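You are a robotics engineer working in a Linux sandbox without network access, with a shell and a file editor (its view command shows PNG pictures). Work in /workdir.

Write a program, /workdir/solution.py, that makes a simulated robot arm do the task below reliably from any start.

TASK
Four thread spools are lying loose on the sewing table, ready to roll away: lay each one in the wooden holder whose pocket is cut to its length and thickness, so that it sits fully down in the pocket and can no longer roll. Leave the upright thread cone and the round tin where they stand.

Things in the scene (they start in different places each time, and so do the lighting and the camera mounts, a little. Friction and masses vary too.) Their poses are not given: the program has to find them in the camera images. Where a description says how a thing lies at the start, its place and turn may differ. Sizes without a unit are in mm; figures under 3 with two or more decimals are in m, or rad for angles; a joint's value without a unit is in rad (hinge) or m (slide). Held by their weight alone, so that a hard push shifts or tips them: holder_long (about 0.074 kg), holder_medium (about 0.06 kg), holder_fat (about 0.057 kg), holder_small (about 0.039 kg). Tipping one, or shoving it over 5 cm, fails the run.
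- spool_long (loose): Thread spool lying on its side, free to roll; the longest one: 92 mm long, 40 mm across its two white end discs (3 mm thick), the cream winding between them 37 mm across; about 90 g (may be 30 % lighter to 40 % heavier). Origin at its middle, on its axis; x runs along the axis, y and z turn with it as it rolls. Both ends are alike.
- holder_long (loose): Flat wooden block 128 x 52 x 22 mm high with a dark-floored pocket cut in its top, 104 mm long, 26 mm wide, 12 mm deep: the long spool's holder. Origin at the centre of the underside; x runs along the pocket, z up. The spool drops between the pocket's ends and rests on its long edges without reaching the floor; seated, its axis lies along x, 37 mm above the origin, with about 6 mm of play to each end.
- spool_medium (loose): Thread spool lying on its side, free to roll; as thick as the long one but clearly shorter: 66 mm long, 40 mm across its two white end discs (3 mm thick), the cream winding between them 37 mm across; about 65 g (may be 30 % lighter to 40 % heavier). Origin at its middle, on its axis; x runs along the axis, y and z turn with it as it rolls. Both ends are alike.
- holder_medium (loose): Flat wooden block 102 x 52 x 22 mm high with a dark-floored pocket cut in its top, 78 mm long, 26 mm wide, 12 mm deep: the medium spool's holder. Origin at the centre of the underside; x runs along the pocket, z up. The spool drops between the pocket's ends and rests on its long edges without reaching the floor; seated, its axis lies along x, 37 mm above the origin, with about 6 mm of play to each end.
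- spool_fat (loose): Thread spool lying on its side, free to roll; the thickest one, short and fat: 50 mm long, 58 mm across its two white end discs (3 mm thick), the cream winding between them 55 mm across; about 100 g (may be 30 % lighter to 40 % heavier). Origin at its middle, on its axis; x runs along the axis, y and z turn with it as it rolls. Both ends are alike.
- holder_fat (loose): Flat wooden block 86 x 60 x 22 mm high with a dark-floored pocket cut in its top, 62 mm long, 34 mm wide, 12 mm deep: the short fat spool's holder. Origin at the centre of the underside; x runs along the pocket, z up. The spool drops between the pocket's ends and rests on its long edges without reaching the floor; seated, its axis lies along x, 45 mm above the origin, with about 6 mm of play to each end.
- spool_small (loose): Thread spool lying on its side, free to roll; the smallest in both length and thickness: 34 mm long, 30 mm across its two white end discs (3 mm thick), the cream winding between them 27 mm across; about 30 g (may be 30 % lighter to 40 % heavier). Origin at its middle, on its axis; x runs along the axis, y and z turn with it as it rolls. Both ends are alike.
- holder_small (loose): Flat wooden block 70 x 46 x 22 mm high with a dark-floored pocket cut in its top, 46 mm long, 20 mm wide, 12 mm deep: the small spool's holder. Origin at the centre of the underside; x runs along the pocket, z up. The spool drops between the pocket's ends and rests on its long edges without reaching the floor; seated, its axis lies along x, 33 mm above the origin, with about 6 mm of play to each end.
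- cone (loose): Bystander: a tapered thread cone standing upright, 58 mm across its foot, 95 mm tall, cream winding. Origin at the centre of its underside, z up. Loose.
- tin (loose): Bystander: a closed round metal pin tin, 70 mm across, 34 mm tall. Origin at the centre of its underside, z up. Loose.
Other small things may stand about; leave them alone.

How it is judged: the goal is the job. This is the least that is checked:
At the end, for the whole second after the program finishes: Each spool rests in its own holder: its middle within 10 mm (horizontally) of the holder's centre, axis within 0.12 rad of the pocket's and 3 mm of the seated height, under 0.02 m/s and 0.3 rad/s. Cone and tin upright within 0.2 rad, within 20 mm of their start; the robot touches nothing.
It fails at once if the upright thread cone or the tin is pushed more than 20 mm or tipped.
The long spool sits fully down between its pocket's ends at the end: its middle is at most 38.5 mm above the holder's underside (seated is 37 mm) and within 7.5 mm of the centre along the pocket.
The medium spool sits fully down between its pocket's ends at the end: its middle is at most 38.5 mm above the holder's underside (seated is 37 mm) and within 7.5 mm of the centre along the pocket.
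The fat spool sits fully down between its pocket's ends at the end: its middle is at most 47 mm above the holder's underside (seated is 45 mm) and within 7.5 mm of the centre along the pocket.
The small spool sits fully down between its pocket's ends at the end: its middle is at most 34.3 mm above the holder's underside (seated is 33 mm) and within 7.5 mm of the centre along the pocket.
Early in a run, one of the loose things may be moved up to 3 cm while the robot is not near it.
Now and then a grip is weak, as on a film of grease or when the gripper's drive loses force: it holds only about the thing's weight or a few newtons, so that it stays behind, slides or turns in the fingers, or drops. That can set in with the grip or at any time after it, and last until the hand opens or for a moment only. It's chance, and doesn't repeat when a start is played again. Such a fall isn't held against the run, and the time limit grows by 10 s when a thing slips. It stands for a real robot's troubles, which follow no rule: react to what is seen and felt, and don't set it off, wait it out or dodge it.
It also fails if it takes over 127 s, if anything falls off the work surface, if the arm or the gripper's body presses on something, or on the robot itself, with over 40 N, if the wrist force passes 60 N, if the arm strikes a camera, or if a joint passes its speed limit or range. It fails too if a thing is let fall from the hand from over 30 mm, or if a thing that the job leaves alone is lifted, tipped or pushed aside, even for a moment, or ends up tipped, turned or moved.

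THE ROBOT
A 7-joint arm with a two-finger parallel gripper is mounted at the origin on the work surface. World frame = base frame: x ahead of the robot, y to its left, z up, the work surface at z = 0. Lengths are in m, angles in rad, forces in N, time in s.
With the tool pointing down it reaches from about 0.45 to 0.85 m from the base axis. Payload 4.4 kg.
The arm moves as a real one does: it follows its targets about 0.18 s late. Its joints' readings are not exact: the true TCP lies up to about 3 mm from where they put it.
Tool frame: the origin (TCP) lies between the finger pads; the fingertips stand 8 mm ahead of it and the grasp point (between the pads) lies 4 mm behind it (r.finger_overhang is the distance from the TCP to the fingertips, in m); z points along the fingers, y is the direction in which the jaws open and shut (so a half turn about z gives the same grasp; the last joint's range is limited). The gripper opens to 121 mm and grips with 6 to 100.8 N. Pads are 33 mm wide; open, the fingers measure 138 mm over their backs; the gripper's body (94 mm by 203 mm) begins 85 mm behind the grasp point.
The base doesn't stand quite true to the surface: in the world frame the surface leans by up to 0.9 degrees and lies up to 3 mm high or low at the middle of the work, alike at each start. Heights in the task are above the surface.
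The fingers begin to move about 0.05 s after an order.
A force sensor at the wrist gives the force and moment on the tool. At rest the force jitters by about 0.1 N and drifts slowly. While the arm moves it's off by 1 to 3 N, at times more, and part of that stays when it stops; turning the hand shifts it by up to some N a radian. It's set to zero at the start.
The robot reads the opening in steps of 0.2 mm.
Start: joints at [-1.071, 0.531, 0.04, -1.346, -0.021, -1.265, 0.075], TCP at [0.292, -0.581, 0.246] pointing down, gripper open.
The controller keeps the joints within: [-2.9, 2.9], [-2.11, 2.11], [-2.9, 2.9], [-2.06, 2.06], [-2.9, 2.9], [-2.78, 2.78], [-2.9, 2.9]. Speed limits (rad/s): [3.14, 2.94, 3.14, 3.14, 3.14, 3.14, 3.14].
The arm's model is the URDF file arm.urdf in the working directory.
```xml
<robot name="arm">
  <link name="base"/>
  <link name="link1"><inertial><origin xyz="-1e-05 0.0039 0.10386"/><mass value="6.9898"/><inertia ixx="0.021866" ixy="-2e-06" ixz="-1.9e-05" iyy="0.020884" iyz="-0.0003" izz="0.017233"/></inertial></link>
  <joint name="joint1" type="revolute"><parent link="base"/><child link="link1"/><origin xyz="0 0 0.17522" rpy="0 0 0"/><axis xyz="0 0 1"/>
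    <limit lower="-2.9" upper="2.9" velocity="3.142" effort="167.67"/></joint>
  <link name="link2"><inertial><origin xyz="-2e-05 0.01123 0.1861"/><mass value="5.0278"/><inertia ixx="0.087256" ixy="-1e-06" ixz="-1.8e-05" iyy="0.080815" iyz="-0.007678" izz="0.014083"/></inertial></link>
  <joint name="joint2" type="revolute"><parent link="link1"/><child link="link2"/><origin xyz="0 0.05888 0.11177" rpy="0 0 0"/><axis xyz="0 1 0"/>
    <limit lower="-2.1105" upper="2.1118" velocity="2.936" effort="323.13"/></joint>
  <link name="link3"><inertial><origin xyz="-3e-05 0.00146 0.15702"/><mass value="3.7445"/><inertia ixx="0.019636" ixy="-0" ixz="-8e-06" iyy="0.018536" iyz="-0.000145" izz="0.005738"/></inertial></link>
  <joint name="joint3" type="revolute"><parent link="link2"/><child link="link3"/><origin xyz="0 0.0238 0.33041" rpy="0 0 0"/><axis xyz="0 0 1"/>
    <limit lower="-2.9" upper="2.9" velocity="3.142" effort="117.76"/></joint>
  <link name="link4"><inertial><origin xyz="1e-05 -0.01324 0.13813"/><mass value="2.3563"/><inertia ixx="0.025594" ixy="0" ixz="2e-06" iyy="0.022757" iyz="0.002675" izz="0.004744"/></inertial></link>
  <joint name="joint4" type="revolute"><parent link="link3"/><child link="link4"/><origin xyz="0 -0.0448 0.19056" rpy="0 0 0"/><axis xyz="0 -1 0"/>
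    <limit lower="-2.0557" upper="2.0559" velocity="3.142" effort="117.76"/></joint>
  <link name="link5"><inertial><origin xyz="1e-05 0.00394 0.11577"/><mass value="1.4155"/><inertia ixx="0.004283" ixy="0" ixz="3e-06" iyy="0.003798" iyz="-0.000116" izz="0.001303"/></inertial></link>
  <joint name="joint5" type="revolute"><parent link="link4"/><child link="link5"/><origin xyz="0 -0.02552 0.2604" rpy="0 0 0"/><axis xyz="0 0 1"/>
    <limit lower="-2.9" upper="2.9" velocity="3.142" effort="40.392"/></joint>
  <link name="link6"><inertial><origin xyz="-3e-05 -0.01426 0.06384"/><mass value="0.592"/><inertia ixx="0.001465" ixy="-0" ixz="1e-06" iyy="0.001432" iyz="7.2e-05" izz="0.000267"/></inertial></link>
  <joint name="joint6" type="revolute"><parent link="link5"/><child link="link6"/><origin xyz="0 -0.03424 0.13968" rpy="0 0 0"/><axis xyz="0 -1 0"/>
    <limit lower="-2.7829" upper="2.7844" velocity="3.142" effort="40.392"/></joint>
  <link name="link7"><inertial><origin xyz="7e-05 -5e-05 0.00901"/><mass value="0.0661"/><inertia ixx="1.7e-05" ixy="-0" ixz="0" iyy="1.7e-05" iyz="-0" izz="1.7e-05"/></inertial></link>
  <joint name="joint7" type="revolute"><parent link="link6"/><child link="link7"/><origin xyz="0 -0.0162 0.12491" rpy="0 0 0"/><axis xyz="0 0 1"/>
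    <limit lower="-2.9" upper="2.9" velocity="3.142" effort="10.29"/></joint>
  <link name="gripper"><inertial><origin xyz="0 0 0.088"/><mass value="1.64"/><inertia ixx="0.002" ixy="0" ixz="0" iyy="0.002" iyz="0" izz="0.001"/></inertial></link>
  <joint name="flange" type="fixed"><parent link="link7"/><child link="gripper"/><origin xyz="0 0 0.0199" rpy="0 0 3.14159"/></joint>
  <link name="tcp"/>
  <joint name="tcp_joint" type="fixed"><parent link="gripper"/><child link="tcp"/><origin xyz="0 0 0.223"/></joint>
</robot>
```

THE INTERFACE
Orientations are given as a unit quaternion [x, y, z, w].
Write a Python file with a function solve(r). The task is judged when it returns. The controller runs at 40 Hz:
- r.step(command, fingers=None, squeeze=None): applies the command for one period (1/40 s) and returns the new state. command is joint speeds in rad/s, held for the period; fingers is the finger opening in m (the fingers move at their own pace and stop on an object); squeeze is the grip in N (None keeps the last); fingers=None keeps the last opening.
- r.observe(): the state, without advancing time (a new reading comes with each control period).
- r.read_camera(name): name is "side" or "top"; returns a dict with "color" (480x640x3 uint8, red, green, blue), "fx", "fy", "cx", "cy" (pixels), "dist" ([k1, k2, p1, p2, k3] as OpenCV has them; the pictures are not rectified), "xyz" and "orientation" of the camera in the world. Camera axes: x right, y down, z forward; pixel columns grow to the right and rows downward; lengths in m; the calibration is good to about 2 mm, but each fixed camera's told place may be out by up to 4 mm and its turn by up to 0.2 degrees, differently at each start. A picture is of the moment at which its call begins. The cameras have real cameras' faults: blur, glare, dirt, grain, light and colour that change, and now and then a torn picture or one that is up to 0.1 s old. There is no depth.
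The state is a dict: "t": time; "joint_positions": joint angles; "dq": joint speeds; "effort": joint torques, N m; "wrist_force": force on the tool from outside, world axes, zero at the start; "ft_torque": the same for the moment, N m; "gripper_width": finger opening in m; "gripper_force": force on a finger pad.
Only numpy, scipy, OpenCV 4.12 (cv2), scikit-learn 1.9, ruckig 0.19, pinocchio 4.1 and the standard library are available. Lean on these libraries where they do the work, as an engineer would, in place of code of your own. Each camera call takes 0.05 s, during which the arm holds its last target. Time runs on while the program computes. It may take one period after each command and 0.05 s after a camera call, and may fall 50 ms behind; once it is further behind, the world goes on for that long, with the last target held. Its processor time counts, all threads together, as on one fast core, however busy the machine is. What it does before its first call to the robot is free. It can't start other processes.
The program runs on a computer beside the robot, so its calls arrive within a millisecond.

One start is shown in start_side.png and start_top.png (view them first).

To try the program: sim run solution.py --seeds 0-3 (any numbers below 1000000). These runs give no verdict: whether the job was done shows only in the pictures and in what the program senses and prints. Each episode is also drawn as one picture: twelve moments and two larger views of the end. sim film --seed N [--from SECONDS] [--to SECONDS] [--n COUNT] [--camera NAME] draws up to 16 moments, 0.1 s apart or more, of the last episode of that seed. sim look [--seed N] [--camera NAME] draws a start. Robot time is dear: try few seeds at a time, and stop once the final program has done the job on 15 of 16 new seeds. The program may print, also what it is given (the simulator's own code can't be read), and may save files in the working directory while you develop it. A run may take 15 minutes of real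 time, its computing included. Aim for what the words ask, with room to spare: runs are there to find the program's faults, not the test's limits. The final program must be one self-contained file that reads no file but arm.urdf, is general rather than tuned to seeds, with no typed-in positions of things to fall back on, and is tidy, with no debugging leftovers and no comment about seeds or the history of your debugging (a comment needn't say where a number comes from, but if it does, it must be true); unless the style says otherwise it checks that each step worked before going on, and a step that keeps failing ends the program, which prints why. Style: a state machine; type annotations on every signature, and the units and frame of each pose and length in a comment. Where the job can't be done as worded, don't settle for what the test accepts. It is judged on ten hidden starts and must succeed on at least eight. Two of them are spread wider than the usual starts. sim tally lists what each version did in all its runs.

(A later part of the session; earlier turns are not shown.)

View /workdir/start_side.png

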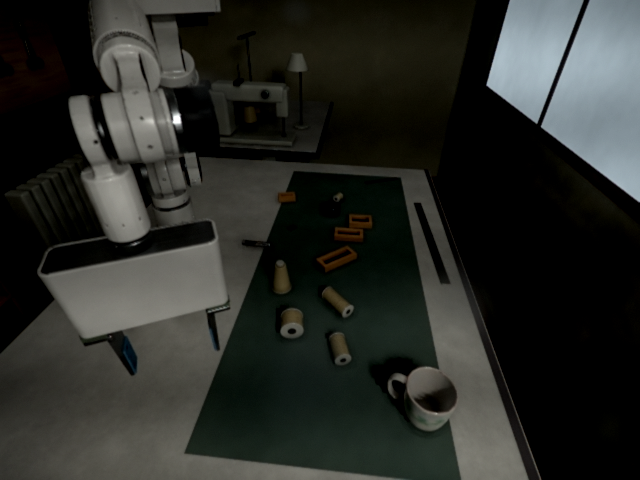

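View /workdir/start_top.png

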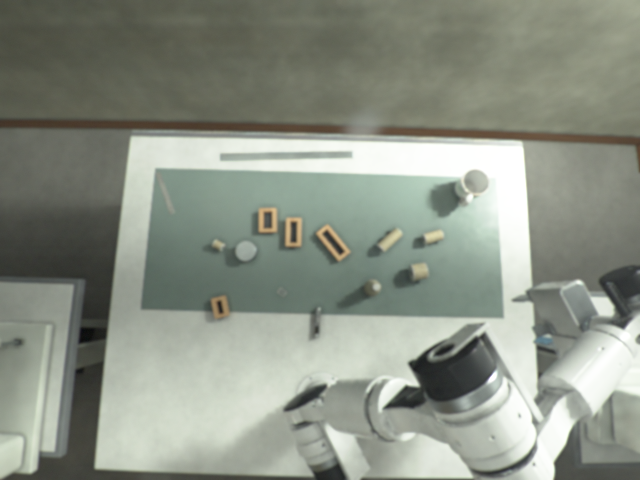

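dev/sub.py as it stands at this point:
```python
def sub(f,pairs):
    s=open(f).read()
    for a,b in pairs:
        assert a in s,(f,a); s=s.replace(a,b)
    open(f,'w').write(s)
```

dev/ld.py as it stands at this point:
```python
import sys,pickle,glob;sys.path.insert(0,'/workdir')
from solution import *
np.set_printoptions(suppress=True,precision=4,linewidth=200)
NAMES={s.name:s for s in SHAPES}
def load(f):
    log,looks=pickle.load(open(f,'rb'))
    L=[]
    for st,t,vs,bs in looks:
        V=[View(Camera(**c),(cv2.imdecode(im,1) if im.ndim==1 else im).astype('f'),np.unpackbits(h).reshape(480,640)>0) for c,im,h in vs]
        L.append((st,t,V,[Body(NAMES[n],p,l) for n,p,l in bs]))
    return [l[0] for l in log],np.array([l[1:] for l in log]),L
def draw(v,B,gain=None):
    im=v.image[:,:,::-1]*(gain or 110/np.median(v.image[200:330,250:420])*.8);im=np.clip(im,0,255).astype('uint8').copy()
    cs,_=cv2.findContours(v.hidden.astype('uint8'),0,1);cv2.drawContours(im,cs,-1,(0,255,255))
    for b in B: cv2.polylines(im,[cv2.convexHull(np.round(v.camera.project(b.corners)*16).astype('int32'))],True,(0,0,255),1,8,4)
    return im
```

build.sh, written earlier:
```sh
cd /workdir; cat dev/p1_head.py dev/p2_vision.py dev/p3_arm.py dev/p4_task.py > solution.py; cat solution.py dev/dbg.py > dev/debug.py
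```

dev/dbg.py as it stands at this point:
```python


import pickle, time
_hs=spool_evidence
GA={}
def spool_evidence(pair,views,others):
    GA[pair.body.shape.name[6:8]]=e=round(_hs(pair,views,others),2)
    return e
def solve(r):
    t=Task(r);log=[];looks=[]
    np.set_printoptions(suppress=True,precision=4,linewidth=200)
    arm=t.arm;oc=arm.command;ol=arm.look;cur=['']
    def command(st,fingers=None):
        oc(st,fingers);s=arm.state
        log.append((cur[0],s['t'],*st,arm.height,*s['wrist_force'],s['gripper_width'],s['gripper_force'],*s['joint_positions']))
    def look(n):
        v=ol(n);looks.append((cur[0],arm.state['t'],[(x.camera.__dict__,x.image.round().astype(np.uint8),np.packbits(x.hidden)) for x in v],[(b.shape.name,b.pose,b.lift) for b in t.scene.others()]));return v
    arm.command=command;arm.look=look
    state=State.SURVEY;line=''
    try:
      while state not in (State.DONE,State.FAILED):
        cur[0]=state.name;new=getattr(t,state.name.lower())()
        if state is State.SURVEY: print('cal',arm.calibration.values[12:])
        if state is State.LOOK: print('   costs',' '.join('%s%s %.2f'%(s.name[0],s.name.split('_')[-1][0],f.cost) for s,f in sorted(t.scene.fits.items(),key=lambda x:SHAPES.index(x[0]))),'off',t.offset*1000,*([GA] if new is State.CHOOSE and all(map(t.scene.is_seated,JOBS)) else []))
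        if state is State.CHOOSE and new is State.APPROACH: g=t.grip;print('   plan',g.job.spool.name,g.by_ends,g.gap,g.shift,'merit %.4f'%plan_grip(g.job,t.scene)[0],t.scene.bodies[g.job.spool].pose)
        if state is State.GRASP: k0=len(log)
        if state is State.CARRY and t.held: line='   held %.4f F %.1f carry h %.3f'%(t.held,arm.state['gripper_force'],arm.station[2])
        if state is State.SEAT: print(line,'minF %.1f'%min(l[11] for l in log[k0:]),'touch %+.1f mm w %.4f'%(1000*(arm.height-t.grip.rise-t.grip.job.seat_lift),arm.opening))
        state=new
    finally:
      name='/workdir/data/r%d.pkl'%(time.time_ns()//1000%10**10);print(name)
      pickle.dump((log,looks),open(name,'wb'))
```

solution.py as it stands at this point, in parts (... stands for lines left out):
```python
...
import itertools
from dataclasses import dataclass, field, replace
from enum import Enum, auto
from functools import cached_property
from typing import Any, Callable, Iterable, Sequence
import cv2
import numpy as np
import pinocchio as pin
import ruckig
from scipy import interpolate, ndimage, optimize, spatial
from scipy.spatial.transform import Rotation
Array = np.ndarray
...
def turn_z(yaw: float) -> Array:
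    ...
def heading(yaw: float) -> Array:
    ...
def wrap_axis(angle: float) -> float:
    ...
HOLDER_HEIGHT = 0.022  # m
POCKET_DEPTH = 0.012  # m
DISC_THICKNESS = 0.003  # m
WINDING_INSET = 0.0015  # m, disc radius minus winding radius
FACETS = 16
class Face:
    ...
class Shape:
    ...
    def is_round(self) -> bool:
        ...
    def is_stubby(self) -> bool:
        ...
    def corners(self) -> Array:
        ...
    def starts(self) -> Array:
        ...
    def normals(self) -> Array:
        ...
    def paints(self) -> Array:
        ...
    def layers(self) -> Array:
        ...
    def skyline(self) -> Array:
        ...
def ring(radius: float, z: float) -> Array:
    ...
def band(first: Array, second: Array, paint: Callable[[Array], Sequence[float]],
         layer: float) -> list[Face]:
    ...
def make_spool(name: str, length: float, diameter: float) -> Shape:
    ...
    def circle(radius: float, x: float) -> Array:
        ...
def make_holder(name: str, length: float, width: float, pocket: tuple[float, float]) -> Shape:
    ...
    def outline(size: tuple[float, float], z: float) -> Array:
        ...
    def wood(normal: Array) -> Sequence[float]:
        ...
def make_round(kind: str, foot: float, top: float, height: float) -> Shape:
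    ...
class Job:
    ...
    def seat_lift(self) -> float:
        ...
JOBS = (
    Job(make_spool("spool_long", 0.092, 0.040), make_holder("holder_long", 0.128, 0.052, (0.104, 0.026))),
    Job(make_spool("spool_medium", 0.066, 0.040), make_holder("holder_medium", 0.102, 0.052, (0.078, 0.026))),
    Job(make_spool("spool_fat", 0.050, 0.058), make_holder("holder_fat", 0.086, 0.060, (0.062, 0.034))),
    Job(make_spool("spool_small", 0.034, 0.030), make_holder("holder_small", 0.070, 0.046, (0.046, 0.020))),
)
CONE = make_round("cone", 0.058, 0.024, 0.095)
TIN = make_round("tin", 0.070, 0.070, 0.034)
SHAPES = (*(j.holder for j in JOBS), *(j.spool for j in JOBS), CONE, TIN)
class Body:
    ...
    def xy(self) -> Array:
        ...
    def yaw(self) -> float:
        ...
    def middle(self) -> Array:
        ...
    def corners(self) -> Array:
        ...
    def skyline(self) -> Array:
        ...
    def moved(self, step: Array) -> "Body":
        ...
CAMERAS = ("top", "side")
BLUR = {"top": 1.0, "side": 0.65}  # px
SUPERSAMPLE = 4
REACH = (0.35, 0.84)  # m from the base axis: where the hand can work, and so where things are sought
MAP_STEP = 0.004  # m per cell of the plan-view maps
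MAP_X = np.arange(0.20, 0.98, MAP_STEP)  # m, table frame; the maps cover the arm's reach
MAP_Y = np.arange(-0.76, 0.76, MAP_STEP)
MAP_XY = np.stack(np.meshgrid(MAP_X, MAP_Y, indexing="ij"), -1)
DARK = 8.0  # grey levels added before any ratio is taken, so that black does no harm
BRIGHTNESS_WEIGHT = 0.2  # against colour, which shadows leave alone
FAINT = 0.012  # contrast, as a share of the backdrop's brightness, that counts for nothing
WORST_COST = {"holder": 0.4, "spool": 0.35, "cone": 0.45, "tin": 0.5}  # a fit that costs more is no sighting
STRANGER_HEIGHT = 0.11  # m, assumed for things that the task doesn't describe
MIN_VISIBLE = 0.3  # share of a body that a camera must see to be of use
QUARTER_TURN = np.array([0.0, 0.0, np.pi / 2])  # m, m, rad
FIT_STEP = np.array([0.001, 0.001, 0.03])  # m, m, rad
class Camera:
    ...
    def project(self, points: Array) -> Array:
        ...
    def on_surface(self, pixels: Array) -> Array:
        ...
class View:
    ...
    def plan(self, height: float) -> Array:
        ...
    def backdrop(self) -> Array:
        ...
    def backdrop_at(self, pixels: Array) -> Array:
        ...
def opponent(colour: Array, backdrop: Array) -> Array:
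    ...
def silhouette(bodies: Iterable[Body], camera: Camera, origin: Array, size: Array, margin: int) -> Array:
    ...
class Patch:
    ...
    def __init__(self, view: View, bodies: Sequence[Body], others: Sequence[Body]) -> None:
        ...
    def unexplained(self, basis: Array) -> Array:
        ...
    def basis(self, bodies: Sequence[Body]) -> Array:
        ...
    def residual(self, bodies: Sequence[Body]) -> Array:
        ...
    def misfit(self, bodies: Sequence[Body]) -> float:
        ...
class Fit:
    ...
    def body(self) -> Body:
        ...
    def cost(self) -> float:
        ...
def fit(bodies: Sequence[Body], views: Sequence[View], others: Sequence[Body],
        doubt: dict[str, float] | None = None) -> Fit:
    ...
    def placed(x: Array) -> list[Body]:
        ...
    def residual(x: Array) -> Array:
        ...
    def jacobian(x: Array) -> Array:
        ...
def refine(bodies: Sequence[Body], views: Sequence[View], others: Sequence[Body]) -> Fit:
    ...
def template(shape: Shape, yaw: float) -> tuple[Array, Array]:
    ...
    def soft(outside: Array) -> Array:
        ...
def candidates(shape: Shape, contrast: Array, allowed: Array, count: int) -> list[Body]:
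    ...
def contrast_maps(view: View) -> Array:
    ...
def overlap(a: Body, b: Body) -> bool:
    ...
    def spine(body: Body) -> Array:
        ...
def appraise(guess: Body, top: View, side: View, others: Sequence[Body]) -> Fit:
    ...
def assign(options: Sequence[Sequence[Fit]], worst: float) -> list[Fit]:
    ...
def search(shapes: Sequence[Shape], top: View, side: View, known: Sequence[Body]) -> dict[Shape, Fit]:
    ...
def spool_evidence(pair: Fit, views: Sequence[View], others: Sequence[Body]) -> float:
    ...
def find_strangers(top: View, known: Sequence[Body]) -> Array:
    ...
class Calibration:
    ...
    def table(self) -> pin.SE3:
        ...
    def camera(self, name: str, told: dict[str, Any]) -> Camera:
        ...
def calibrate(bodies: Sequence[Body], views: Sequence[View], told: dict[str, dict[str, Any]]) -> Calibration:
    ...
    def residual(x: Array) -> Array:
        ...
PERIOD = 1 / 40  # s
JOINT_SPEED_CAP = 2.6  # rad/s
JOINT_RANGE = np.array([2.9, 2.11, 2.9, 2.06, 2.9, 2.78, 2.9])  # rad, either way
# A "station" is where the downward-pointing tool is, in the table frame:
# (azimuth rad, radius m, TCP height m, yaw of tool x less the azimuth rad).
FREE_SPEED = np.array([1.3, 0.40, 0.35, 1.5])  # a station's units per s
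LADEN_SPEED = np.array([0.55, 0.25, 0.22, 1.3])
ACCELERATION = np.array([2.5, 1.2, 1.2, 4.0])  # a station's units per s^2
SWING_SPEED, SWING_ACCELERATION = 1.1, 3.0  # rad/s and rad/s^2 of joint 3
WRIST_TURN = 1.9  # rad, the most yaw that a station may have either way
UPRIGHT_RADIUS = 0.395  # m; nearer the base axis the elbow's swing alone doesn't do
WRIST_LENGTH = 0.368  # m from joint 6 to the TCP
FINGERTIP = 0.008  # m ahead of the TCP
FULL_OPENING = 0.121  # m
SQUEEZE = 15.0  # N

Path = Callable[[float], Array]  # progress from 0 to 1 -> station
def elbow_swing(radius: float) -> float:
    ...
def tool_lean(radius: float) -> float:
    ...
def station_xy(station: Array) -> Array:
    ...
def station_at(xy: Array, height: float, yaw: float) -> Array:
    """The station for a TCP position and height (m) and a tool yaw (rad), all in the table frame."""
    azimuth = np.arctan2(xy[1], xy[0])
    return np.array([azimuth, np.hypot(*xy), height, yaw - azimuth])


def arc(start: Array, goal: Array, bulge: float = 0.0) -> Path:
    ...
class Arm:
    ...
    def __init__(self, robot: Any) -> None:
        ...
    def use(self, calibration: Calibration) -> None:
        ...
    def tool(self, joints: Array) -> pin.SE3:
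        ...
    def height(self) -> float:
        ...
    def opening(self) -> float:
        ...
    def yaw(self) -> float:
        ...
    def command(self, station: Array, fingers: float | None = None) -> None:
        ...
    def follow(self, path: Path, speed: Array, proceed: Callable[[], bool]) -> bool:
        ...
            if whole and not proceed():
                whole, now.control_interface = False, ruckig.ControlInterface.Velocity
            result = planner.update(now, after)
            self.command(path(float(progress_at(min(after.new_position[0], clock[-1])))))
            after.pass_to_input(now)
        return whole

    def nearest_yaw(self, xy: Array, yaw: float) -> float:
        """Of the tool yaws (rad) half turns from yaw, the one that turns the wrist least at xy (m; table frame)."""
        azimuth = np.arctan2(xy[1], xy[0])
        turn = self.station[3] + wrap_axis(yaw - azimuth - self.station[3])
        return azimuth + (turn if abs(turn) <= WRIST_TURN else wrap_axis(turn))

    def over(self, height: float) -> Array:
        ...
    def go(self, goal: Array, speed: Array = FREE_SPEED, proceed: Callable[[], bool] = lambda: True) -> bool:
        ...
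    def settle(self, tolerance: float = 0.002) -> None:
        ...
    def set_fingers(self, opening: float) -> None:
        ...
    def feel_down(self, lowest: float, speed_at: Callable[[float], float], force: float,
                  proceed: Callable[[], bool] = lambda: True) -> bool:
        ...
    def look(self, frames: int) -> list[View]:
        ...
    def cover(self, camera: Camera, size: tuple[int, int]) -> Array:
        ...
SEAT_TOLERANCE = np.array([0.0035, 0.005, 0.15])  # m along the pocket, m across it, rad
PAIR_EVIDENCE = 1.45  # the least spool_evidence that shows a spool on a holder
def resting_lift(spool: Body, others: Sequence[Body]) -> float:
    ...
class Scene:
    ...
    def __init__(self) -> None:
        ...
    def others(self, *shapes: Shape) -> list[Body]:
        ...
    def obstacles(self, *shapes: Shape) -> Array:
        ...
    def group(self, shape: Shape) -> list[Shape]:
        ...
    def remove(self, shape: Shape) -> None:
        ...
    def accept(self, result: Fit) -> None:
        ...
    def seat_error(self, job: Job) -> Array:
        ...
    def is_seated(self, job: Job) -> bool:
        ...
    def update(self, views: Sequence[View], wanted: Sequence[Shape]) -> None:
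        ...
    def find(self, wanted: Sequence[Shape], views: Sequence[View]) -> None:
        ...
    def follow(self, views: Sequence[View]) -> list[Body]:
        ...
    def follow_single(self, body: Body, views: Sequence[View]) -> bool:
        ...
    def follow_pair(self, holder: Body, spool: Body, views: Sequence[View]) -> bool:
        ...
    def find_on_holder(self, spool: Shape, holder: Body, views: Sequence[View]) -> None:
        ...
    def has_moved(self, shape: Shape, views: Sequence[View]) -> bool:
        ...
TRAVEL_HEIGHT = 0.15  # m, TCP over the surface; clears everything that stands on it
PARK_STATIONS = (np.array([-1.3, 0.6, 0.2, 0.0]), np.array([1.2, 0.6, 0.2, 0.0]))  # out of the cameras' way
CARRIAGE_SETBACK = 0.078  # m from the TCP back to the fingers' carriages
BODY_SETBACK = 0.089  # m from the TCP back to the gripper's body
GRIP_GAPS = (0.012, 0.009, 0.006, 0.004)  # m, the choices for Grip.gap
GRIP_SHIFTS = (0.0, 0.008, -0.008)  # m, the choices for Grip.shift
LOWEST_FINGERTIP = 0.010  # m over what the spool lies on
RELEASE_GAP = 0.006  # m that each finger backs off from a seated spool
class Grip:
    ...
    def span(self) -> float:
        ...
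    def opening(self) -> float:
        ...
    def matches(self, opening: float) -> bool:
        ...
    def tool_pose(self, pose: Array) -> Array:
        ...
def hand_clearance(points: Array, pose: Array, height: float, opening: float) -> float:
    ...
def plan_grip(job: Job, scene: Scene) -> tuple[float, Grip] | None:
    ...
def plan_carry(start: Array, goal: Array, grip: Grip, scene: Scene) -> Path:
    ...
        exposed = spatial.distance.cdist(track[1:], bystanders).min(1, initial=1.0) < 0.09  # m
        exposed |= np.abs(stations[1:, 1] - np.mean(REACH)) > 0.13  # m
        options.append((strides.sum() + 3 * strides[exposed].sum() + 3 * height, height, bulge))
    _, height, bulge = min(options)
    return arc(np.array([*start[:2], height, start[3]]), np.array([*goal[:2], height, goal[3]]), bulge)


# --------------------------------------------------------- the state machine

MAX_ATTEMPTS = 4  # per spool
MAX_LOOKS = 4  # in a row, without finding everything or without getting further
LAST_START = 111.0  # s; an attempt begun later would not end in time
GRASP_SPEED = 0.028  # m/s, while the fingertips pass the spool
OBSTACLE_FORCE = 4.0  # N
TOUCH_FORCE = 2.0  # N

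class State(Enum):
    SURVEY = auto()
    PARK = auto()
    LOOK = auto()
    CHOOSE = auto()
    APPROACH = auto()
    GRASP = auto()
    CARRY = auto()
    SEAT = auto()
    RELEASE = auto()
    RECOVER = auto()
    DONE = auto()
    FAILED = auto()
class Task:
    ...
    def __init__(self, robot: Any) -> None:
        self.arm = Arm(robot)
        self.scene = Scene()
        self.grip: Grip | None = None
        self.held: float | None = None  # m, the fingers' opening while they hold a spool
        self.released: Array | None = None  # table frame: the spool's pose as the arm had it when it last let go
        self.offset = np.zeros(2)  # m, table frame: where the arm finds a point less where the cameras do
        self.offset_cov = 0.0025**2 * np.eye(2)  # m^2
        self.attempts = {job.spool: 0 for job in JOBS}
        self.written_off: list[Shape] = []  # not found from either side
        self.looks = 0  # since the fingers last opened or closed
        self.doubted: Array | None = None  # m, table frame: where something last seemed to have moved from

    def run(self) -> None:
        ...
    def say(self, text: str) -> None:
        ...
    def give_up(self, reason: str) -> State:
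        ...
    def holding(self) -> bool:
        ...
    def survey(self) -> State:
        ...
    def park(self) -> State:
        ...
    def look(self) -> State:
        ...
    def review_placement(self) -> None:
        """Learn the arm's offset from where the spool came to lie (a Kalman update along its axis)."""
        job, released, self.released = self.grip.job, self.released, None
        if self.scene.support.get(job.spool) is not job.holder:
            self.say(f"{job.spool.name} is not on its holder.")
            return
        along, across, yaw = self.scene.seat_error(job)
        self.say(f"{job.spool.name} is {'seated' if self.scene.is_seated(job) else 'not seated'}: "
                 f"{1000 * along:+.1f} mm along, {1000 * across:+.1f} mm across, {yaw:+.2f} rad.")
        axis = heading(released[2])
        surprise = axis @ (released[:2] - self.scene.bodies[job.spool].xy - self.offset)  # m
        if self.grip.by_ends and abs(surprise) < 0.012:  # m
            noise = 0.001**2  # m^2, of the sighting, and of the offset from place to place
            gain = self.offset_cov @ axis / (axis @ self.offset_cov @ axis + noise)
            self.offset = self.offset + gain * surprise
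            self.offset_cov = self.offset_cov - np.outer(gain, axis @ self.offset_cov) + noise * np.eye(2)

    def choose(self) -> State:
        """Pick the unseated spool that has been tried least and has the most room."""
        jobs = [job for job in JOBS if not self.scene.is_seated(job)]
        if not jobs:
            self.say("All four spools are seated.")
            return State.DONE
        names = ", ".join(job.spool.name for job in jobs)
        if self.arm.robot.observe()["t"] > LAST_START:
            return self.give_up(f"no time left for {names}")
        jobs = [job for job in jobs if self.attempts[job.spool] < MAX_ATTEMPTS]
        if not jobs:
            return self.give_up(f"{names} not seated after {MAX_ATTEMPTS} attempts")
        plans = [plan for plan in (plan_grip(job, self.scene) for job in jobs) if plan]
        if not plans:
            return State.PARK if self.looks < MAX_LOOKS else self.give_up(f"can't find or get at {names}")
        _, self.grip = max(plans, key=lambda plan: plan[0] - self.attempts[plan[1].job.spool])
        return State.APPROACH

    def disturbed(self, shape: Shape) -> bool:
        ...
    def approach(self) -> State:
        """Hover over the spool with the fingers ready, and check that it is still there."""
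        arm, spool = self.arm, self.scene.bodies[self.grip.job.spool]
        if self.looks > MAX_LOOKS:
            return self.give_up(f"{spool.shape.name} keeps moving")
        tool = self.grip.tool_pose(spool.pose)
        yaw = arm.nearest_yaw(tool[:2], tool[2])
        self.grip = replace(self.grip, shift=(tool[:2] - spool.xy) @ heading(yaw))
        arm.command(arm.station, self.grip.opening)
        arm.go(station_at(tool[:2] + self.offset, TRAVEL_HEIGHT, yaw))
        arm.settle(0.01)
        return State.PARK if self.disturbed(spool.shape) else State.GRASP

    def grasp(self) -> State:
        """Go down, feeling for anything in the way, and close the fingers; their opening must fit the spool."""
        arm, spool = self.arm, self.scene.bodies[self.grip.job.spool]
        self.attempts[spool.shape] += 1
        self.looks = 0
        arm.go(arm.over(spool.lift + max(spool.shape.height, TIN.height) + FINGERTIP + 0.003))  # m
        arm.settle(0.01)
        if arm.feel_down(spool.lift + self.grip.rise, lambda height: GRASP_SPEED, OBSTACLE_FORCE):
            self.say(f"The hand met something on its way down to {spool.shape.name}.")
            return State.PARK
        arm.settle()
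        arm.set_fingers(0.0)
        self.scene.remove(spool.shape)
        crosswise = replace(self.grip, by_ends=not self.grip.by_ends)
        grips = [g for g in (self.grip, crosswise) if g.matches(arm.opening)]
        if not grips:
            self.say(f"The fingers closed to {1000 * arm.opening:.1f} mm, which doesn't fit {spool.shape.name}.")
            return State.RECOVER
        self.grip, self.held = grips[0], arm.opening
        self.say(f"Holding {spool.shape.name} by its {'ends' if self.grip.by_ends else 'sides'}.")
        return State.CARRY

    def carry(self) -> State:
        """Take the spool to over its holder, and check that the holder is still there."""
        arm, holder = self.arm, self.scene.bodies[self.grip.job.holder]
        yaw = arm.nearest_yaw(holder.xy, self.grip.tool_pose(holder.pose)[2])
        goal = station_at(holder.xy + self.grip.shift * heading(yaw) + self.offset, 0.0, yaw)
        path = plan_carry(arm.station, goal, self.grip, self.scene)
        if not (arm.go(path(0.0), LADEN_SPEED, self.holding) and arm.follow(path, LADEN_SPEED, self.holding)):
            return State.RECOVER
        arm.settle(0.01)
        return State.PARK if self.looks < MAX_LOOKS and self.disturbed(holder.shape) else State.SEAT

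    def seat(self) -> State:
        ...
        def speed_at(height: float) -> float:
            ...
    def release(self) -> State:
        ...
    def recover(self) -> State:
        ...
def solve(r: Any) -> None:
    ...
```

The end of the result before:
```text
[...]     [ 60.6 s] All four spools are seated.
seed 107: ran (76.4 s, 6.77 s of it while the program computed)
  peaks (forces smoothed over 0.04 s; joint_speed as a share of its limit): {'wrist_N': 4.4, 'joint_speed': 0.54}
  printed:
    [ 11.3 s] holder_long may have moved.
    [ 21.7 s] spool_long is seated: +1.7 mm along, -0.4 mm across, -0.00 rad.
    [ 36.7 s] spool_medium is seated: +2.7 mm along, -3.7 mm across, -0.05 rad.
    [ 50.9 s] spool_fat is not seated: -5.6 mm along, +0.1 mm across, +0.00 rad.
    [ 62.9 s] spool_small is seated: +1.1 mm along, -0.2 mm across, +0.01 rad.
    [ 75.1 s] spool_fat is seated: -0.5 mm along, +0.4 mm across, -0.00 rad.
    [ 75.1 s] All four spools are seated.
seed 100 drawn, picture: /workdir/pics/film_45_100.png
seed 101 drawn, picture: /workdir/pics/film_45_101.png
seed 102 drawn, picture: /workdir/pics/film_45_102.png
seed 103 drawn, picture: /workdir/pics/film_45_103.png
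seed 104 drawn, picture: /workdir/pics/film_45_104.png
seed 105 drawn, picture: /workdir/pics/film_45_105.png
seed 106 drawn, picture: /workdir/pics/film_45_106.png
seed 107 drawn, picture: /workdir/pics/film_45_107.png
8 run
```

```bash
cd /workdir; cat > dev/ends.py <<'E'
import cv2,sys,numpy as np
ims=[cv2.resize(cv2.imread(f)[820:1030,810:1030],None,fx=2.2,fy=2.2,interpolation=cv2.INTER_CUBIC) for f in sys.argv[1:]]
cv2.imwrite('dev/z.png',np.vstack([np.hstack(ims[i:i+4]) for i in range(0,len(ims),4)]))
E
python dev/ends.py pics/film_45_10?.png
python - <<'E'
import sys;sys.path.insert(0,'dev')
from sub import sub
sub('dev/dbg.py',[("        cur[0]=state.name;","        rel=t.released;off=t.offset.copy();hb=t.scene.bodies.get(t.grip.job.holder) if t.grip else None\n        cur[0]=state.name;"),
("        if state is State.SURVEY:","""        if state is State.LOOK and rel is not None and t.grip.job.spool in t.scene.bodies:
            j=t.grip.job;ax=heading(rel[2]);h=t.scene.bodies[j.holder];print('   >> holder',hb.pose.round(3),'r %.2f'%np.hypot(*hb.xy),'moved',((h.xy-hb.xy)@turn_z(rel[2])[:2,:2]*1e3).round(1),'rel-spool along %.1f'%(1e3*ax@(rel[:2]-t.scene.bodies[j.spool].xy)),'used %.1f'%(1e3*ax@off),'toolyaw %.2f'%ty)
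        if state is State.SEAT: ty=arm.yaw
        if state is State.SURVEY:""")])
E
sh dev/build.sh; mv data/r* data/old; sim run dev/debug.py --seeds 103-104 | grep -v "costs\|Holding"; sim run dev/debug.py --seeds 100 | grep -v "costs\|Holding"
```

View /workdir/dev/z.png

```text
seed 103: ran (83.46 s, 6.46 s of it while the program computed)
  peaks (forces smoothed over 0.04 s; joint_speed as a share of its limit): {'wrist_N': 10.39, 'joint_speed': 0.52}
  printed:
    cal [0.001  0.0054 0.001 ]
       plan spool_long True 0.012 0.0 merit 0.0170 [ 0.4674 -0.4668  0.7476]
       held 0.0919 F 15.0 carry h 0.098 minF 15.0 touch +1.2 mm w 0.0919
    [ 18.2 s] spool_long is not seated: -2.2 mm along, +18.6 mm across, -0.02 rad.
       >> holder [0.431 0.173 0.261] r 0.46 moved [-0.5 -0.9] rel-spool along 2.7 used 0.0 toolyaw 1.83
       plan spool_medium True 0.012 0.0 merit 0.0170 [0.5796 0.1437 0.0138]
       held 0.0661 F 15.0 carry h 0.098 minF 15.0 touch +2.1 mm w 0.0661
    [ 31.9 s] spool_medium is not seated: +5.6 mm along, -2.6 mm across, -0.03 rad.
       >> holder [ 0.433 -0.209  2.748] r 0.48 moved [-0.5 -0.2] rel-spool along -6.9 used -1.8 toolyaw 1.18
       plan spool_fat True 0.012 0.0 merit 0.0170 [0.5334 0.0139 2.8476]
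       held 0.0499 F 15.0 carry h 0.071 minF 15.0 touch -2.3 mm w 0.0499
    [ 44.9 s] spool_fat is seated: +1.5 mm along, -0.2 mm across, +0.01 rad.
       >> holder [0.537 0.311 2.983] r 0.62 moved [-0.7  0.8] rel-spool along -6.2 used -5.4 toolyaw 1.41
       plan spool_small True 0.012 0.0 merit 0.0170 [0.4034 0.3847 1.8578]
       held 0.0340 F 15.0 carry h 0.095 minF 15.0 touch +6.2 mm w 0.0340
    [ 57.8 s] spool_small is seated: +3.2 mm along, +2.1 mm across, +0.02 rad.
       >> holder [ 0.654 -0.215  0.215] r 0.69 moved [ 0.2 -0.9] rel-spool along 1.1 used 4.6 toolyaw -1.36
       plan spool_long True 0.012 0.0 merit 0.0170 [0.4239 0.1904 0.234 ]
       held 0.0924 F 14.9 carry h 0.062 minF 14.9 touch -5.1 mm w 0.0924
    [ 70.5 s] spool_long is seated: -0.8 mm along, -0.1 mm across, -0.00 rad.
       >> holder [0.431 0.172 0.263] r 0.46 moved [ 0.4 -0.2] rel-spool along 2.3 used 1.9 toolyaw 1.83
       plan spool_medium True 0.012 0.0 merit 0.0170 [ 0.4298 -0.2047  2.7261]
       held 0.0665 F 14.9 carry h 0.062 minF 14.9 touch +2.1 mm w 0.0665
    [ 82.1 s] spool_medium is seated: +0.2 mm along, -2.7 mm across, -0.01 rad.
       >> holder [ 0.434 -0.209  2.756] r 0.48 moved [3.1 0.8] rel-spool along -8.7 used -5.4 toolyaw -1.96
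    [ 82.1 s] All four spools are seated.
    /workdir/data/r1636489382.pkl
seed 104: ran (81.53 s, 6.12 s of it while the program computed)
  peaks (forces smoothed over 0.04 s; joint_speed as a share of its limit): {'wrist_N': 6.51, 'joint_speed': 0.6}
  printed:
    cal [ 0.0003  0.0043 -0.0073]
       plan spool_long True 0.012 0.0 merit 0.0170 [0.5559 0.1699 1.9872]
       held 0.0919 F 15.0 carry h 0.062 minF 15.0 touch +4.0 mm w 0.0919
    [ 16.7 s] spool_long is not seated: +6.4 mm along, -0.9 mm across, -0.00 rad.
       >> holder [0.481 0.072 3.001] r 0.49 moved [-0.2  2.6] rel-spool along -6.3 used 0.0 toolyaw 1.43
       plan spool_medium True 0.012 0.0 merit 0.0170 [ 0.6367 -0.0775  0.2037]
       held 0.0661 F 15.0 carry h 0.070 minF 15.0 touch -1.0 mm w 0.0661
    [ 29.2 s] spool_medium is seated: +0.3 mm along, -2.3 mm across, -0.02 rad.
       >> holder [ 0.587 -0.286  2.928] r 0.65 moved [-0.4 -0. ] rel-spool along -5.3 used -5.4 toolyaw -1.78
       plan spool_fat True 0.012 0.0 merit 0.0170 [0.4968 0.3349 1.5156]
       held 0.0499 F 15.0 carry h 0.071 minF 15.0 touch +2.1 mm w 0.0499
    [ 43.0 s] spool_fat is seated: -3.0 mm along, -0.5 mm across, +0.02 rad.
       >> holder [0.359 0.234 0.012] r 0.43 moved [-0.1 -0.9] rel-spool along 8.3 used 5.3 toolyaw 1.58
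       plan spool_small True 0.012 0.0 merit 0.0170 [ 0.5418 -0.1123  0.8187]
       held 0.0340 F 15.0 carry h 0.095 minF 15.0 touch -0.9 mm w 0.0340
    [ 57.0 s] spool_small is not seated: +4.5 mm along, +0.9 mm across, -0.02 rad.
       >> holder [ 0.341 -0.317  0.308] r 0.47 moved [-0.2  1.9] rel-spool along 2.9 used 7.1 toolyaw -1.26
       plan spool_long True 0.012 0.0 merit 0.0170 [0.474  0.0707 3.0134]
       held 0.0919 F 15.0 carry h 0.062 minF 15.0 touch -0.1 mm w 0.0919
    [ 68.7 s] spool_long is seated: -1.0 mm along, -0.6 mm across, +0.00 rad.
       >> holder [0.48  0.069 3.016] r 0.49 moved [2.1 0.3] rel-spool along -6.7 used -5.6 toolyaw 1.44
       plan spool_small True 0.012 0.0 merit 0.0170 [ 0.3444 -0.3133  0.2854]
       held 0.0340 F 15.0 carry h 0.060 minF 15.0 touch -0.4 mm w 0.0340
    [ 80.1 s] spool_small is seated: +1.6 mm along, +0.4 mm across, -0.01 rad.
       >> holder [ 0.34  -0.316  0.302] r 0.46 moved [ 0.3 -1. ] rel-spool along 2.7 used 4.6 toolyaw -1.27
    [ 80.1 s] All four spools are seated.
    /workdir/data/r1639242699.pkl
seed 103 drawn, picture: /workdir/pics/film_47_103.png
seed 104 drawn, picture: /workdir/pics/film_47_104.png
2 run
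seed 100: ran (72.94 s, 6.37 s of it while the program computed)
  peaks (forces smoothed over 0.04 s; joint_speed as a share of its limit): {'wrist_N': 4.24, 'joint_speed': 0.53}
  printed:
    cal [ 0.0001  0.0014 -0.0061]
       plan spool_long True 0.012 0.0 merit 0.0170 [ 0.4829 -0.3437  2.1381]
       held 0.0919 F 15.0 carry h 0.135 minF 15.0 touch -0.1 mm w 0.0919
    [ 19.7 s] spool_long is not seated: -6.2 mm along, +0.1 mm across, +0.00 rad.
       >> holder [0.355 0.343 0.659] r 0.49 moved [ 0.6 -1. ] rel-spool along 5.6 used 0.0 toolyaw 2.23
       plan spool_medium True 0.012 0.0 merit 0.0170 [0.4908 0.4209 0.534 ]
       held 0.0663 F 14.9 carry h 0.098 minF 14.9 touch +1.2 mm w 0.0663
    [ 34.0 s] spool_medium is seated: +1.9 mm along, +1.9 mm across, -0.00 rad.
       >> holder [ 0.466 -0.106  0.802] r 0.48 moved [ 0.3 -1. ] rel-spool along 2.6 used 4.8 toolyaw -0.77
       plan spool_fat True 0.012 0.0 merit 0.0170 [ 0.6036 -0.1122  2.9858]
       held 0.0499 F 15.0 carry h 0.071 minF 15.0 touch -1.3 mm w 0.0499
    [ 47.2 s] spool_fat is seated: +2.2 mm along, +0.5 mm across, +0.01 rad.
       >> holder [ 0.365 -0.361  0.481] r 0.51 moved [-0.5 -0.2] rel-spool along 1.8 used 3.5 toolyaw -1.09
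       plan spool_small True 0.012 0.0 merit 0.0170 [0.4873 0.0295 0.9433]
       held 0.0340 F 15.0 carry h 0.060 minF 15.0 touch -0.3 mm w 0.0340
    [ 60.1 s] spool_small is seated: +1.0 mm along, -0.5 mm across, -0.01 rad.
       >> holder [0.608 0.035 2.349] r 0.61 moved [-0.5  0.6] rel-spool along -0.4 used 0.1 toolyaw 0.78
       plan spool_long True 0.012 0.0 merit 0.0170 [0.3513 0.3386 0.6614]
       held 0.0919 F 15.0 carry h 0.062 minF 15.0 touch +0.0 mm w 0.0919
    [ 71.6 s] spool_long is seated: +2.6 mm along, -0.4 mm across, -0.00 rad.
       >> holder [0.357 0.343 0.661] r 0.49 moved [-5.2  0.1] rel-spool along 5.1 used 2.4 toolyaw 2.23
    [ 71.6 s] All four spools are seated.
    /workdir/data/r1740915941.pkl
seed 100 drawn, picture: /workdir/pics/film_48_100.png
1 run
```

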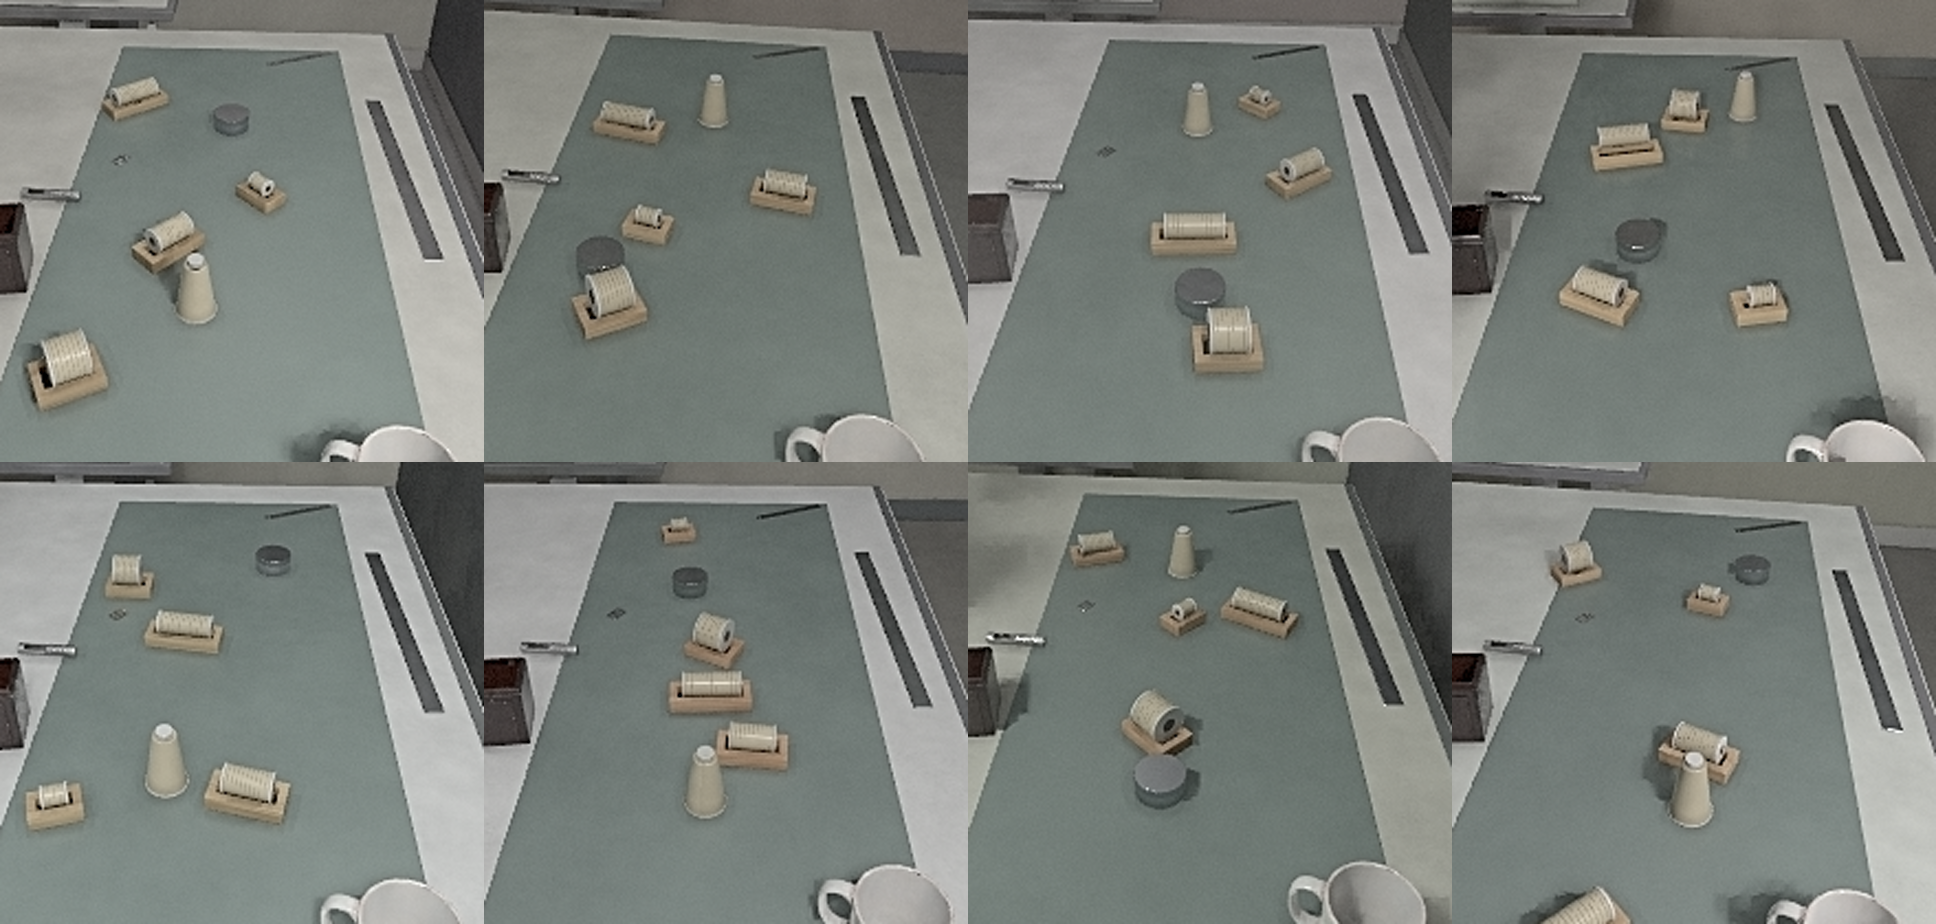

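```bash
cd /workdir; cat > dev/a11.py <<'E'
from ld import *
S,A,L=load('data/r1636489382.pkl');L=[l for l in L if l[0]=='LOOK'];rows=[]
for j in (JOBS[0],JOBS[1]):
  for c in (0,1):
    row=[]
    for k in range(0,6):
        st,t,V,_=L[k];B={b.shape:b for b in L[k+1][3]};v=V[c]
        p=v.camera.project(B[j.holder].middle).astype(int);im=v.image[p[1]-28:p[1]+26,p[0]-30:p[0]+30,::-1];im=cv2.resize(np.clip((im-im.min())*250/np.ptp(im),0,255).astype('uint8'),None,fx=5,fy=5,interpolation=cv2.INTER_CUBIC)
        for b in (B[j.holder],B.get(j.spool)):
            if b and k<4:cv2.polylines(im,[cv2.convexHull(((v.camera.project(b.corners)-p+[30.5,28.5])*5).astype('int32'))],True,(0,0,255))
        row.append(im)
    rows.append(np.hstack(row))
cv2.imwrite('dev/z.png',np.vstack(rows))
E
python dev/a11.py
```

View /workdir/dev/z.png

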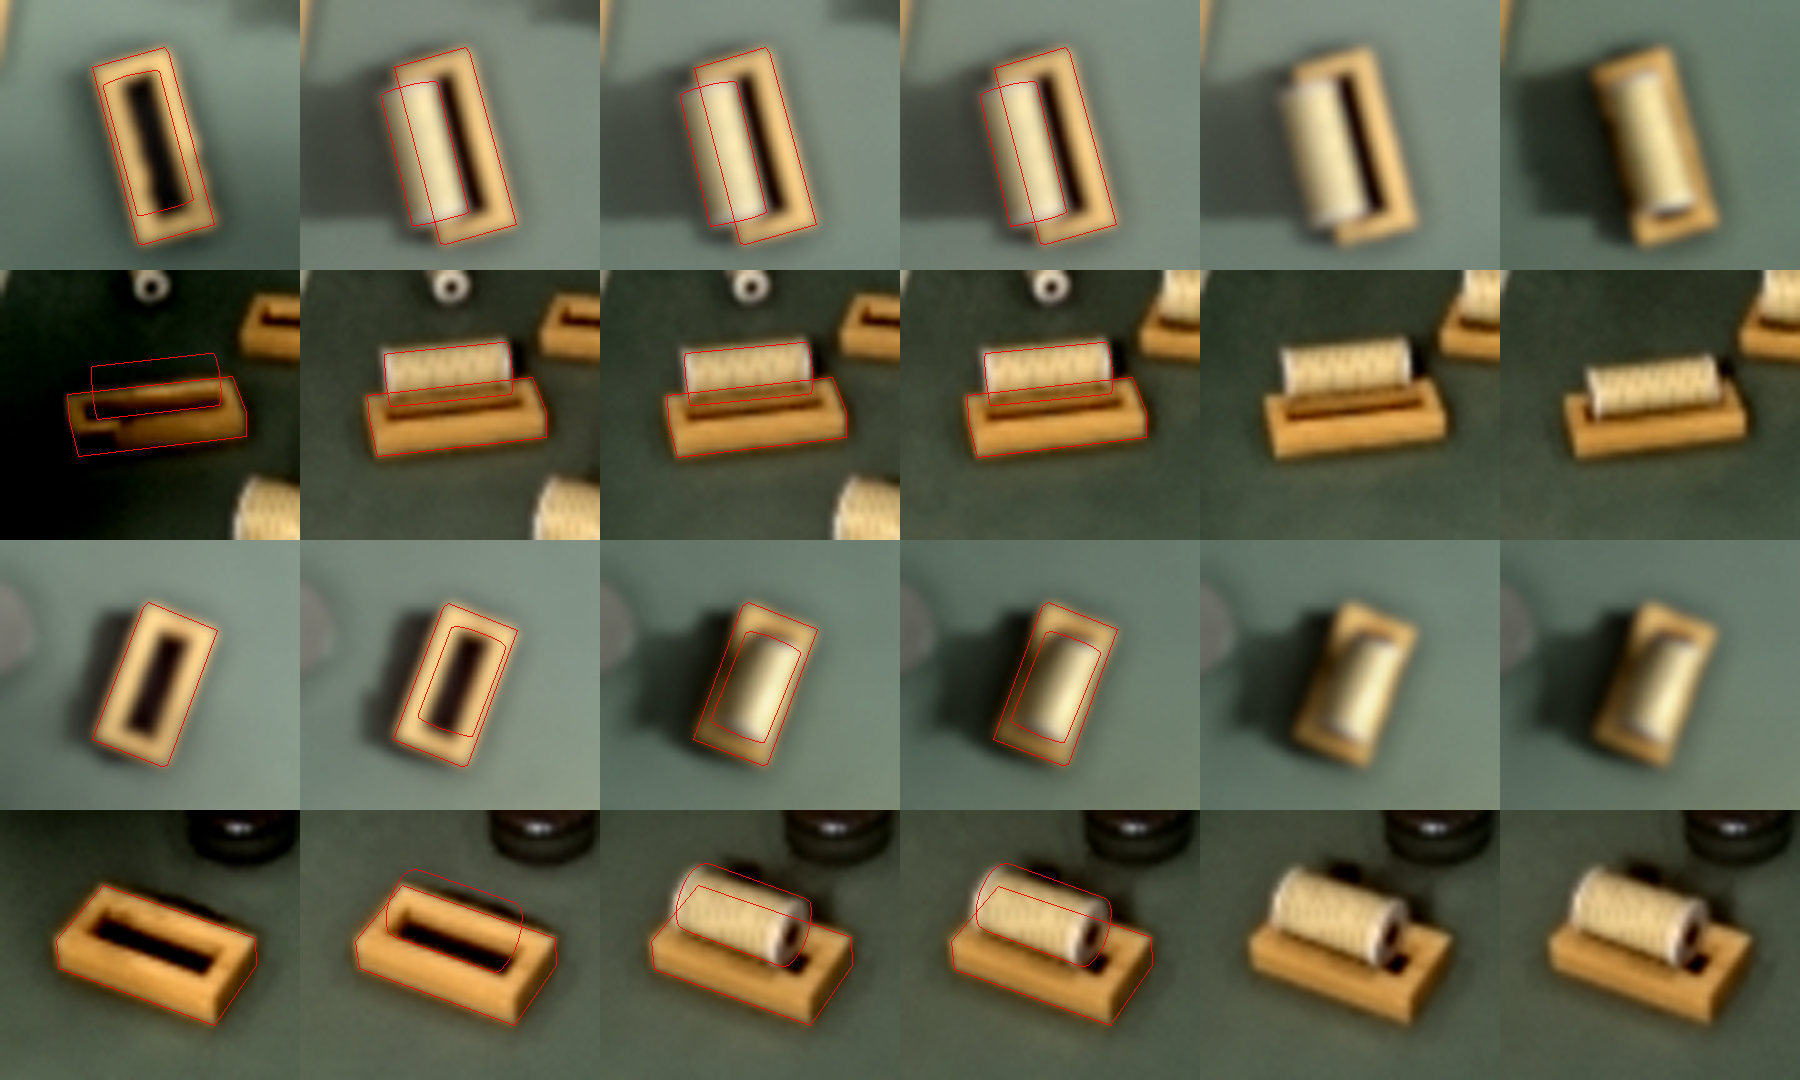

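```bash
cd /workdir; python - <<'E'
import sys;sys.path.insert(0,'dev')
from sub import sub
s=open('dev/p3_arm.py').read()
a=s.index("    def nearest_yaw(");b=s.index("    def over(")
s=s[:a]+s[b:]
open('dev/p3_arm.py','w').write(s)
sub('dev/p3_arm.py',[("WRIST_TURN = 1.9  # rad, the most yaw that a station may have either way","WRIST_TURN = (-2.6, 1.7)  # rad, a station's yaws that keep joint 7 within its range"),
("def arc(",'''def wrist_turn(xy: Array, yaw: float) -> float:
    """The station's yaw (rad) for a tool yaw (rad) at xy (m), both in the table frame."""
    return float(yaw - np.arctan2(xy[1], xy[0]))


def tool_yaws(xy: Array, yaw: float) -> list[float]:
    """The tool yaws (rad, table frame), whole half turns from yaw, that the wrist can take at xy (m)."""
    turns = wrap_axis(wrist_turn(xy, yaw)) + np.array([-np.pi, 0.0, np.pi])
    return [turn + np.arctan2(xy[1], xy[0]) for turn in turns if WRIST_TURN[0] < turn < WRIST_TURN[1]]


def arc('''),
('''    azimuth = np.arctan2(xy[1], xy[0])
    return np.array([azimuth, np.hypot(*xy), height, yaw - azimuth])''','''    return np.array([np.arctan2(xy[1], xy[0]), np.hypot(*xy), height, wrist_turn(xy, yaw)])''')])
s=open('dev/p4_task.py').read()
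a=s.index("        axis = heading(released[2])");b=s.index("    def choose(")
s=s[:a]+'''        if self.grip.by_ends:
            self.offsets.learn(released, self.scene.bodies[job.spool].xy)

'''+s[b:]
s=s.replace('''

# --------------------------------------------------------- the state machine''','''

def plan_pick_yaw(grip: Grip, spool: Body, holder: Body) -> float:
    """The tool yaw (rad, table frame) from which the spool can be turned least to its holder.

    The less it is turned, the more of the cameras' error cancels between picking and placing.
    """
    picks, places = (tool_yaws(b.xy, grip.tool_pose(b.pose)[2]) for b in (spool, holder))
    return min(itertools.product(picks, places),
               key=lambda yaws: abs(yaws[1] - yaws[0]) + 0.001 * abs(wrist_turn(spool.xy, yaws[0])))[0]


class Offsets:
    """Where the arm finds a point less where the cameras do: a Gaussian process over the table."""

    COMMON, LOCAL, NOISE = 0.0025, 0.002, 0.0008  # m, standard deviations
    RANGE = 0.25  # m over which the local part changes

    def __init__(self) -> None:
        self.places = np.zeros((0, 2))  # m, table frame
        self.axes = np.zeros((0, 2))  # unit vectors along which the offset was measured
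        self.values = np.zeros(0)  # m

    def learn(self, released: Array, seen: Array) -> None:
        """Take in that a spool let go at a pose was then seen at an xy (m, table frame).

        Only the part along its axis counts, as it rolls sideways.
        """
        axis = heading(released[2])
        value = axis @ (released[:2] - seen)  # m
        if abs(value - axis @ self.at(seen)) < 0.012:  # m; further off, something else has moved it
            self.places, self.axes = np.vstack([self.places, seen]), np.vstack([self.axes, axis])
            self.values = np.append(self.values, value)

    def covariance(self, places: Array) -> Array:
        """Between places (m, table frame) and the measured ones (m^2)."""
        distance = spatial.distance.cdist(places, self.places)
        return self.COMMON**2 + self.LOCAL**2 * np.exp(-0.5 * (distance / self.RANGE)**2)

    def at(self, xy: Array) -> Array:
        """The expected offset (m) at xy (m), both in the table frame."""
        gram = self.covariance(self.places) * (self.axes @ self.axes.T) + self.NOISE**2 * np.eye(len(self.values))
        return (self.covariance(xy[None])[0] * np.linalg.solve(gram, self.values)) @ self.axes


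# --------------------------------------------------------- the state machine''')
open('dev/p4_task.py','w').write(s)
sub('dev/p4_task.py',[('''        self.offset = np.zeros(2)  # m, table frame: where the arm finds a point less where the cameras do
        self.offset_cov = 0.0025**2 * np.eye(2)  # m^2
''','''        self.offsets = Offsets()
'''),
("Learn the arm's offset from where the spool came to lie (a Kalman update along its axis).","Report how the spool came to lie, and learn the arm's offset from it."),
("yaw = arm.nearest_yaw(tool[:2], tool[2])","yaw = plan_pick_yaw(self.grip, spool, self.scene.bodies[self.grip.job.holder])"),
("tool[:2] + self.offset,","tool[:2] + self.offsets.at(spool.xy),"),
("yaw = arm.nearest_yaw(holder.xy, self.grip.tool_pose(holder.pose)[2])","yaw = min(tool_yaws(holder.xy, self.grip.tool_pose(holder.pose)[2]), key=lambda y: abs(y - self.pick_yaw))"),
("heading(yaw) + self.offset,","heading(yaw) + self.offsets.at(holder.xy),"),
("        self.held: float","        self.pick_yaw = 0.0  # rad, table frame: the tool's when it closed on the spool\n        self.held: float"),
("self.grip, self.held = grips[0], arm.opening","self.grip, self.held, self.pick_yaw = grips[0], arm.opening, arm.yaw"),
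])
sub('dev/dbg.py',[("off=t.offset.copy();hb=t.scene.bodies.get(t.grip.job.holder) if t.grip else None","hb=t.scene.bodies.get(t.grip.job.holder) if t.grip else None;off=t.offsets.at(hb.xy) if hb else 0"),(",'off',t.offset*1000","")])
E
sh dev/build.sh; awk 'length>120' solution.py; python - <<'E'
from solution import *
class R:
    def observe(s): return {'joint_positions':np.array([-1.071, 0.531, 0.04, -1.346, -0.021, -1.265, 0.075]),'t':0}
    def step(s,v,**k): s.m=max(s.m,abs(v).max());s.q=np.maximum(s.q,abs(a.target));return {'joint_positions':a.target}
r=R();r.m=0;r.q=np.zeros(7);a=Arm(r);rng=np.random.default_rng(0);worst=0
for i in range(150):
    g=np.array([rng.uniform(-1,1),rng.choice([.35,.38,.4,.45,.6,.75,.83]),.15,rng.choice([-2.6,1.7,0])])
    a.go(g);a.go(a.over(.018));T=a.tool(a.target);worst=max(worst,np.linalg.norm(T.translation-[*station_xy(g),.018]),abs(wrap_axis(np.arctan2(T.rotation[1,0],T.rotation[0,0])-a.yaw))/10);a.go(g);a.go(PARK_STATIONS[i%2])
print(r.m,r.q.round(2),worst)
o=Offsets();print(o.at(np.array([.5,0])));o.learn(np.array([.506,0,0]),np.array([.5,0]));print(o.at(np.array([.5,0])),o.at(np.array([.5,.5])))
E
```

```text
2.18008562305668 [1.84 1.07 1.11 2.03 1.16 1.42 2.73] 0.0003316641734673276
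[0. 0.]
[0.00564738 0.        ] [0.00374179 0.        ]
```

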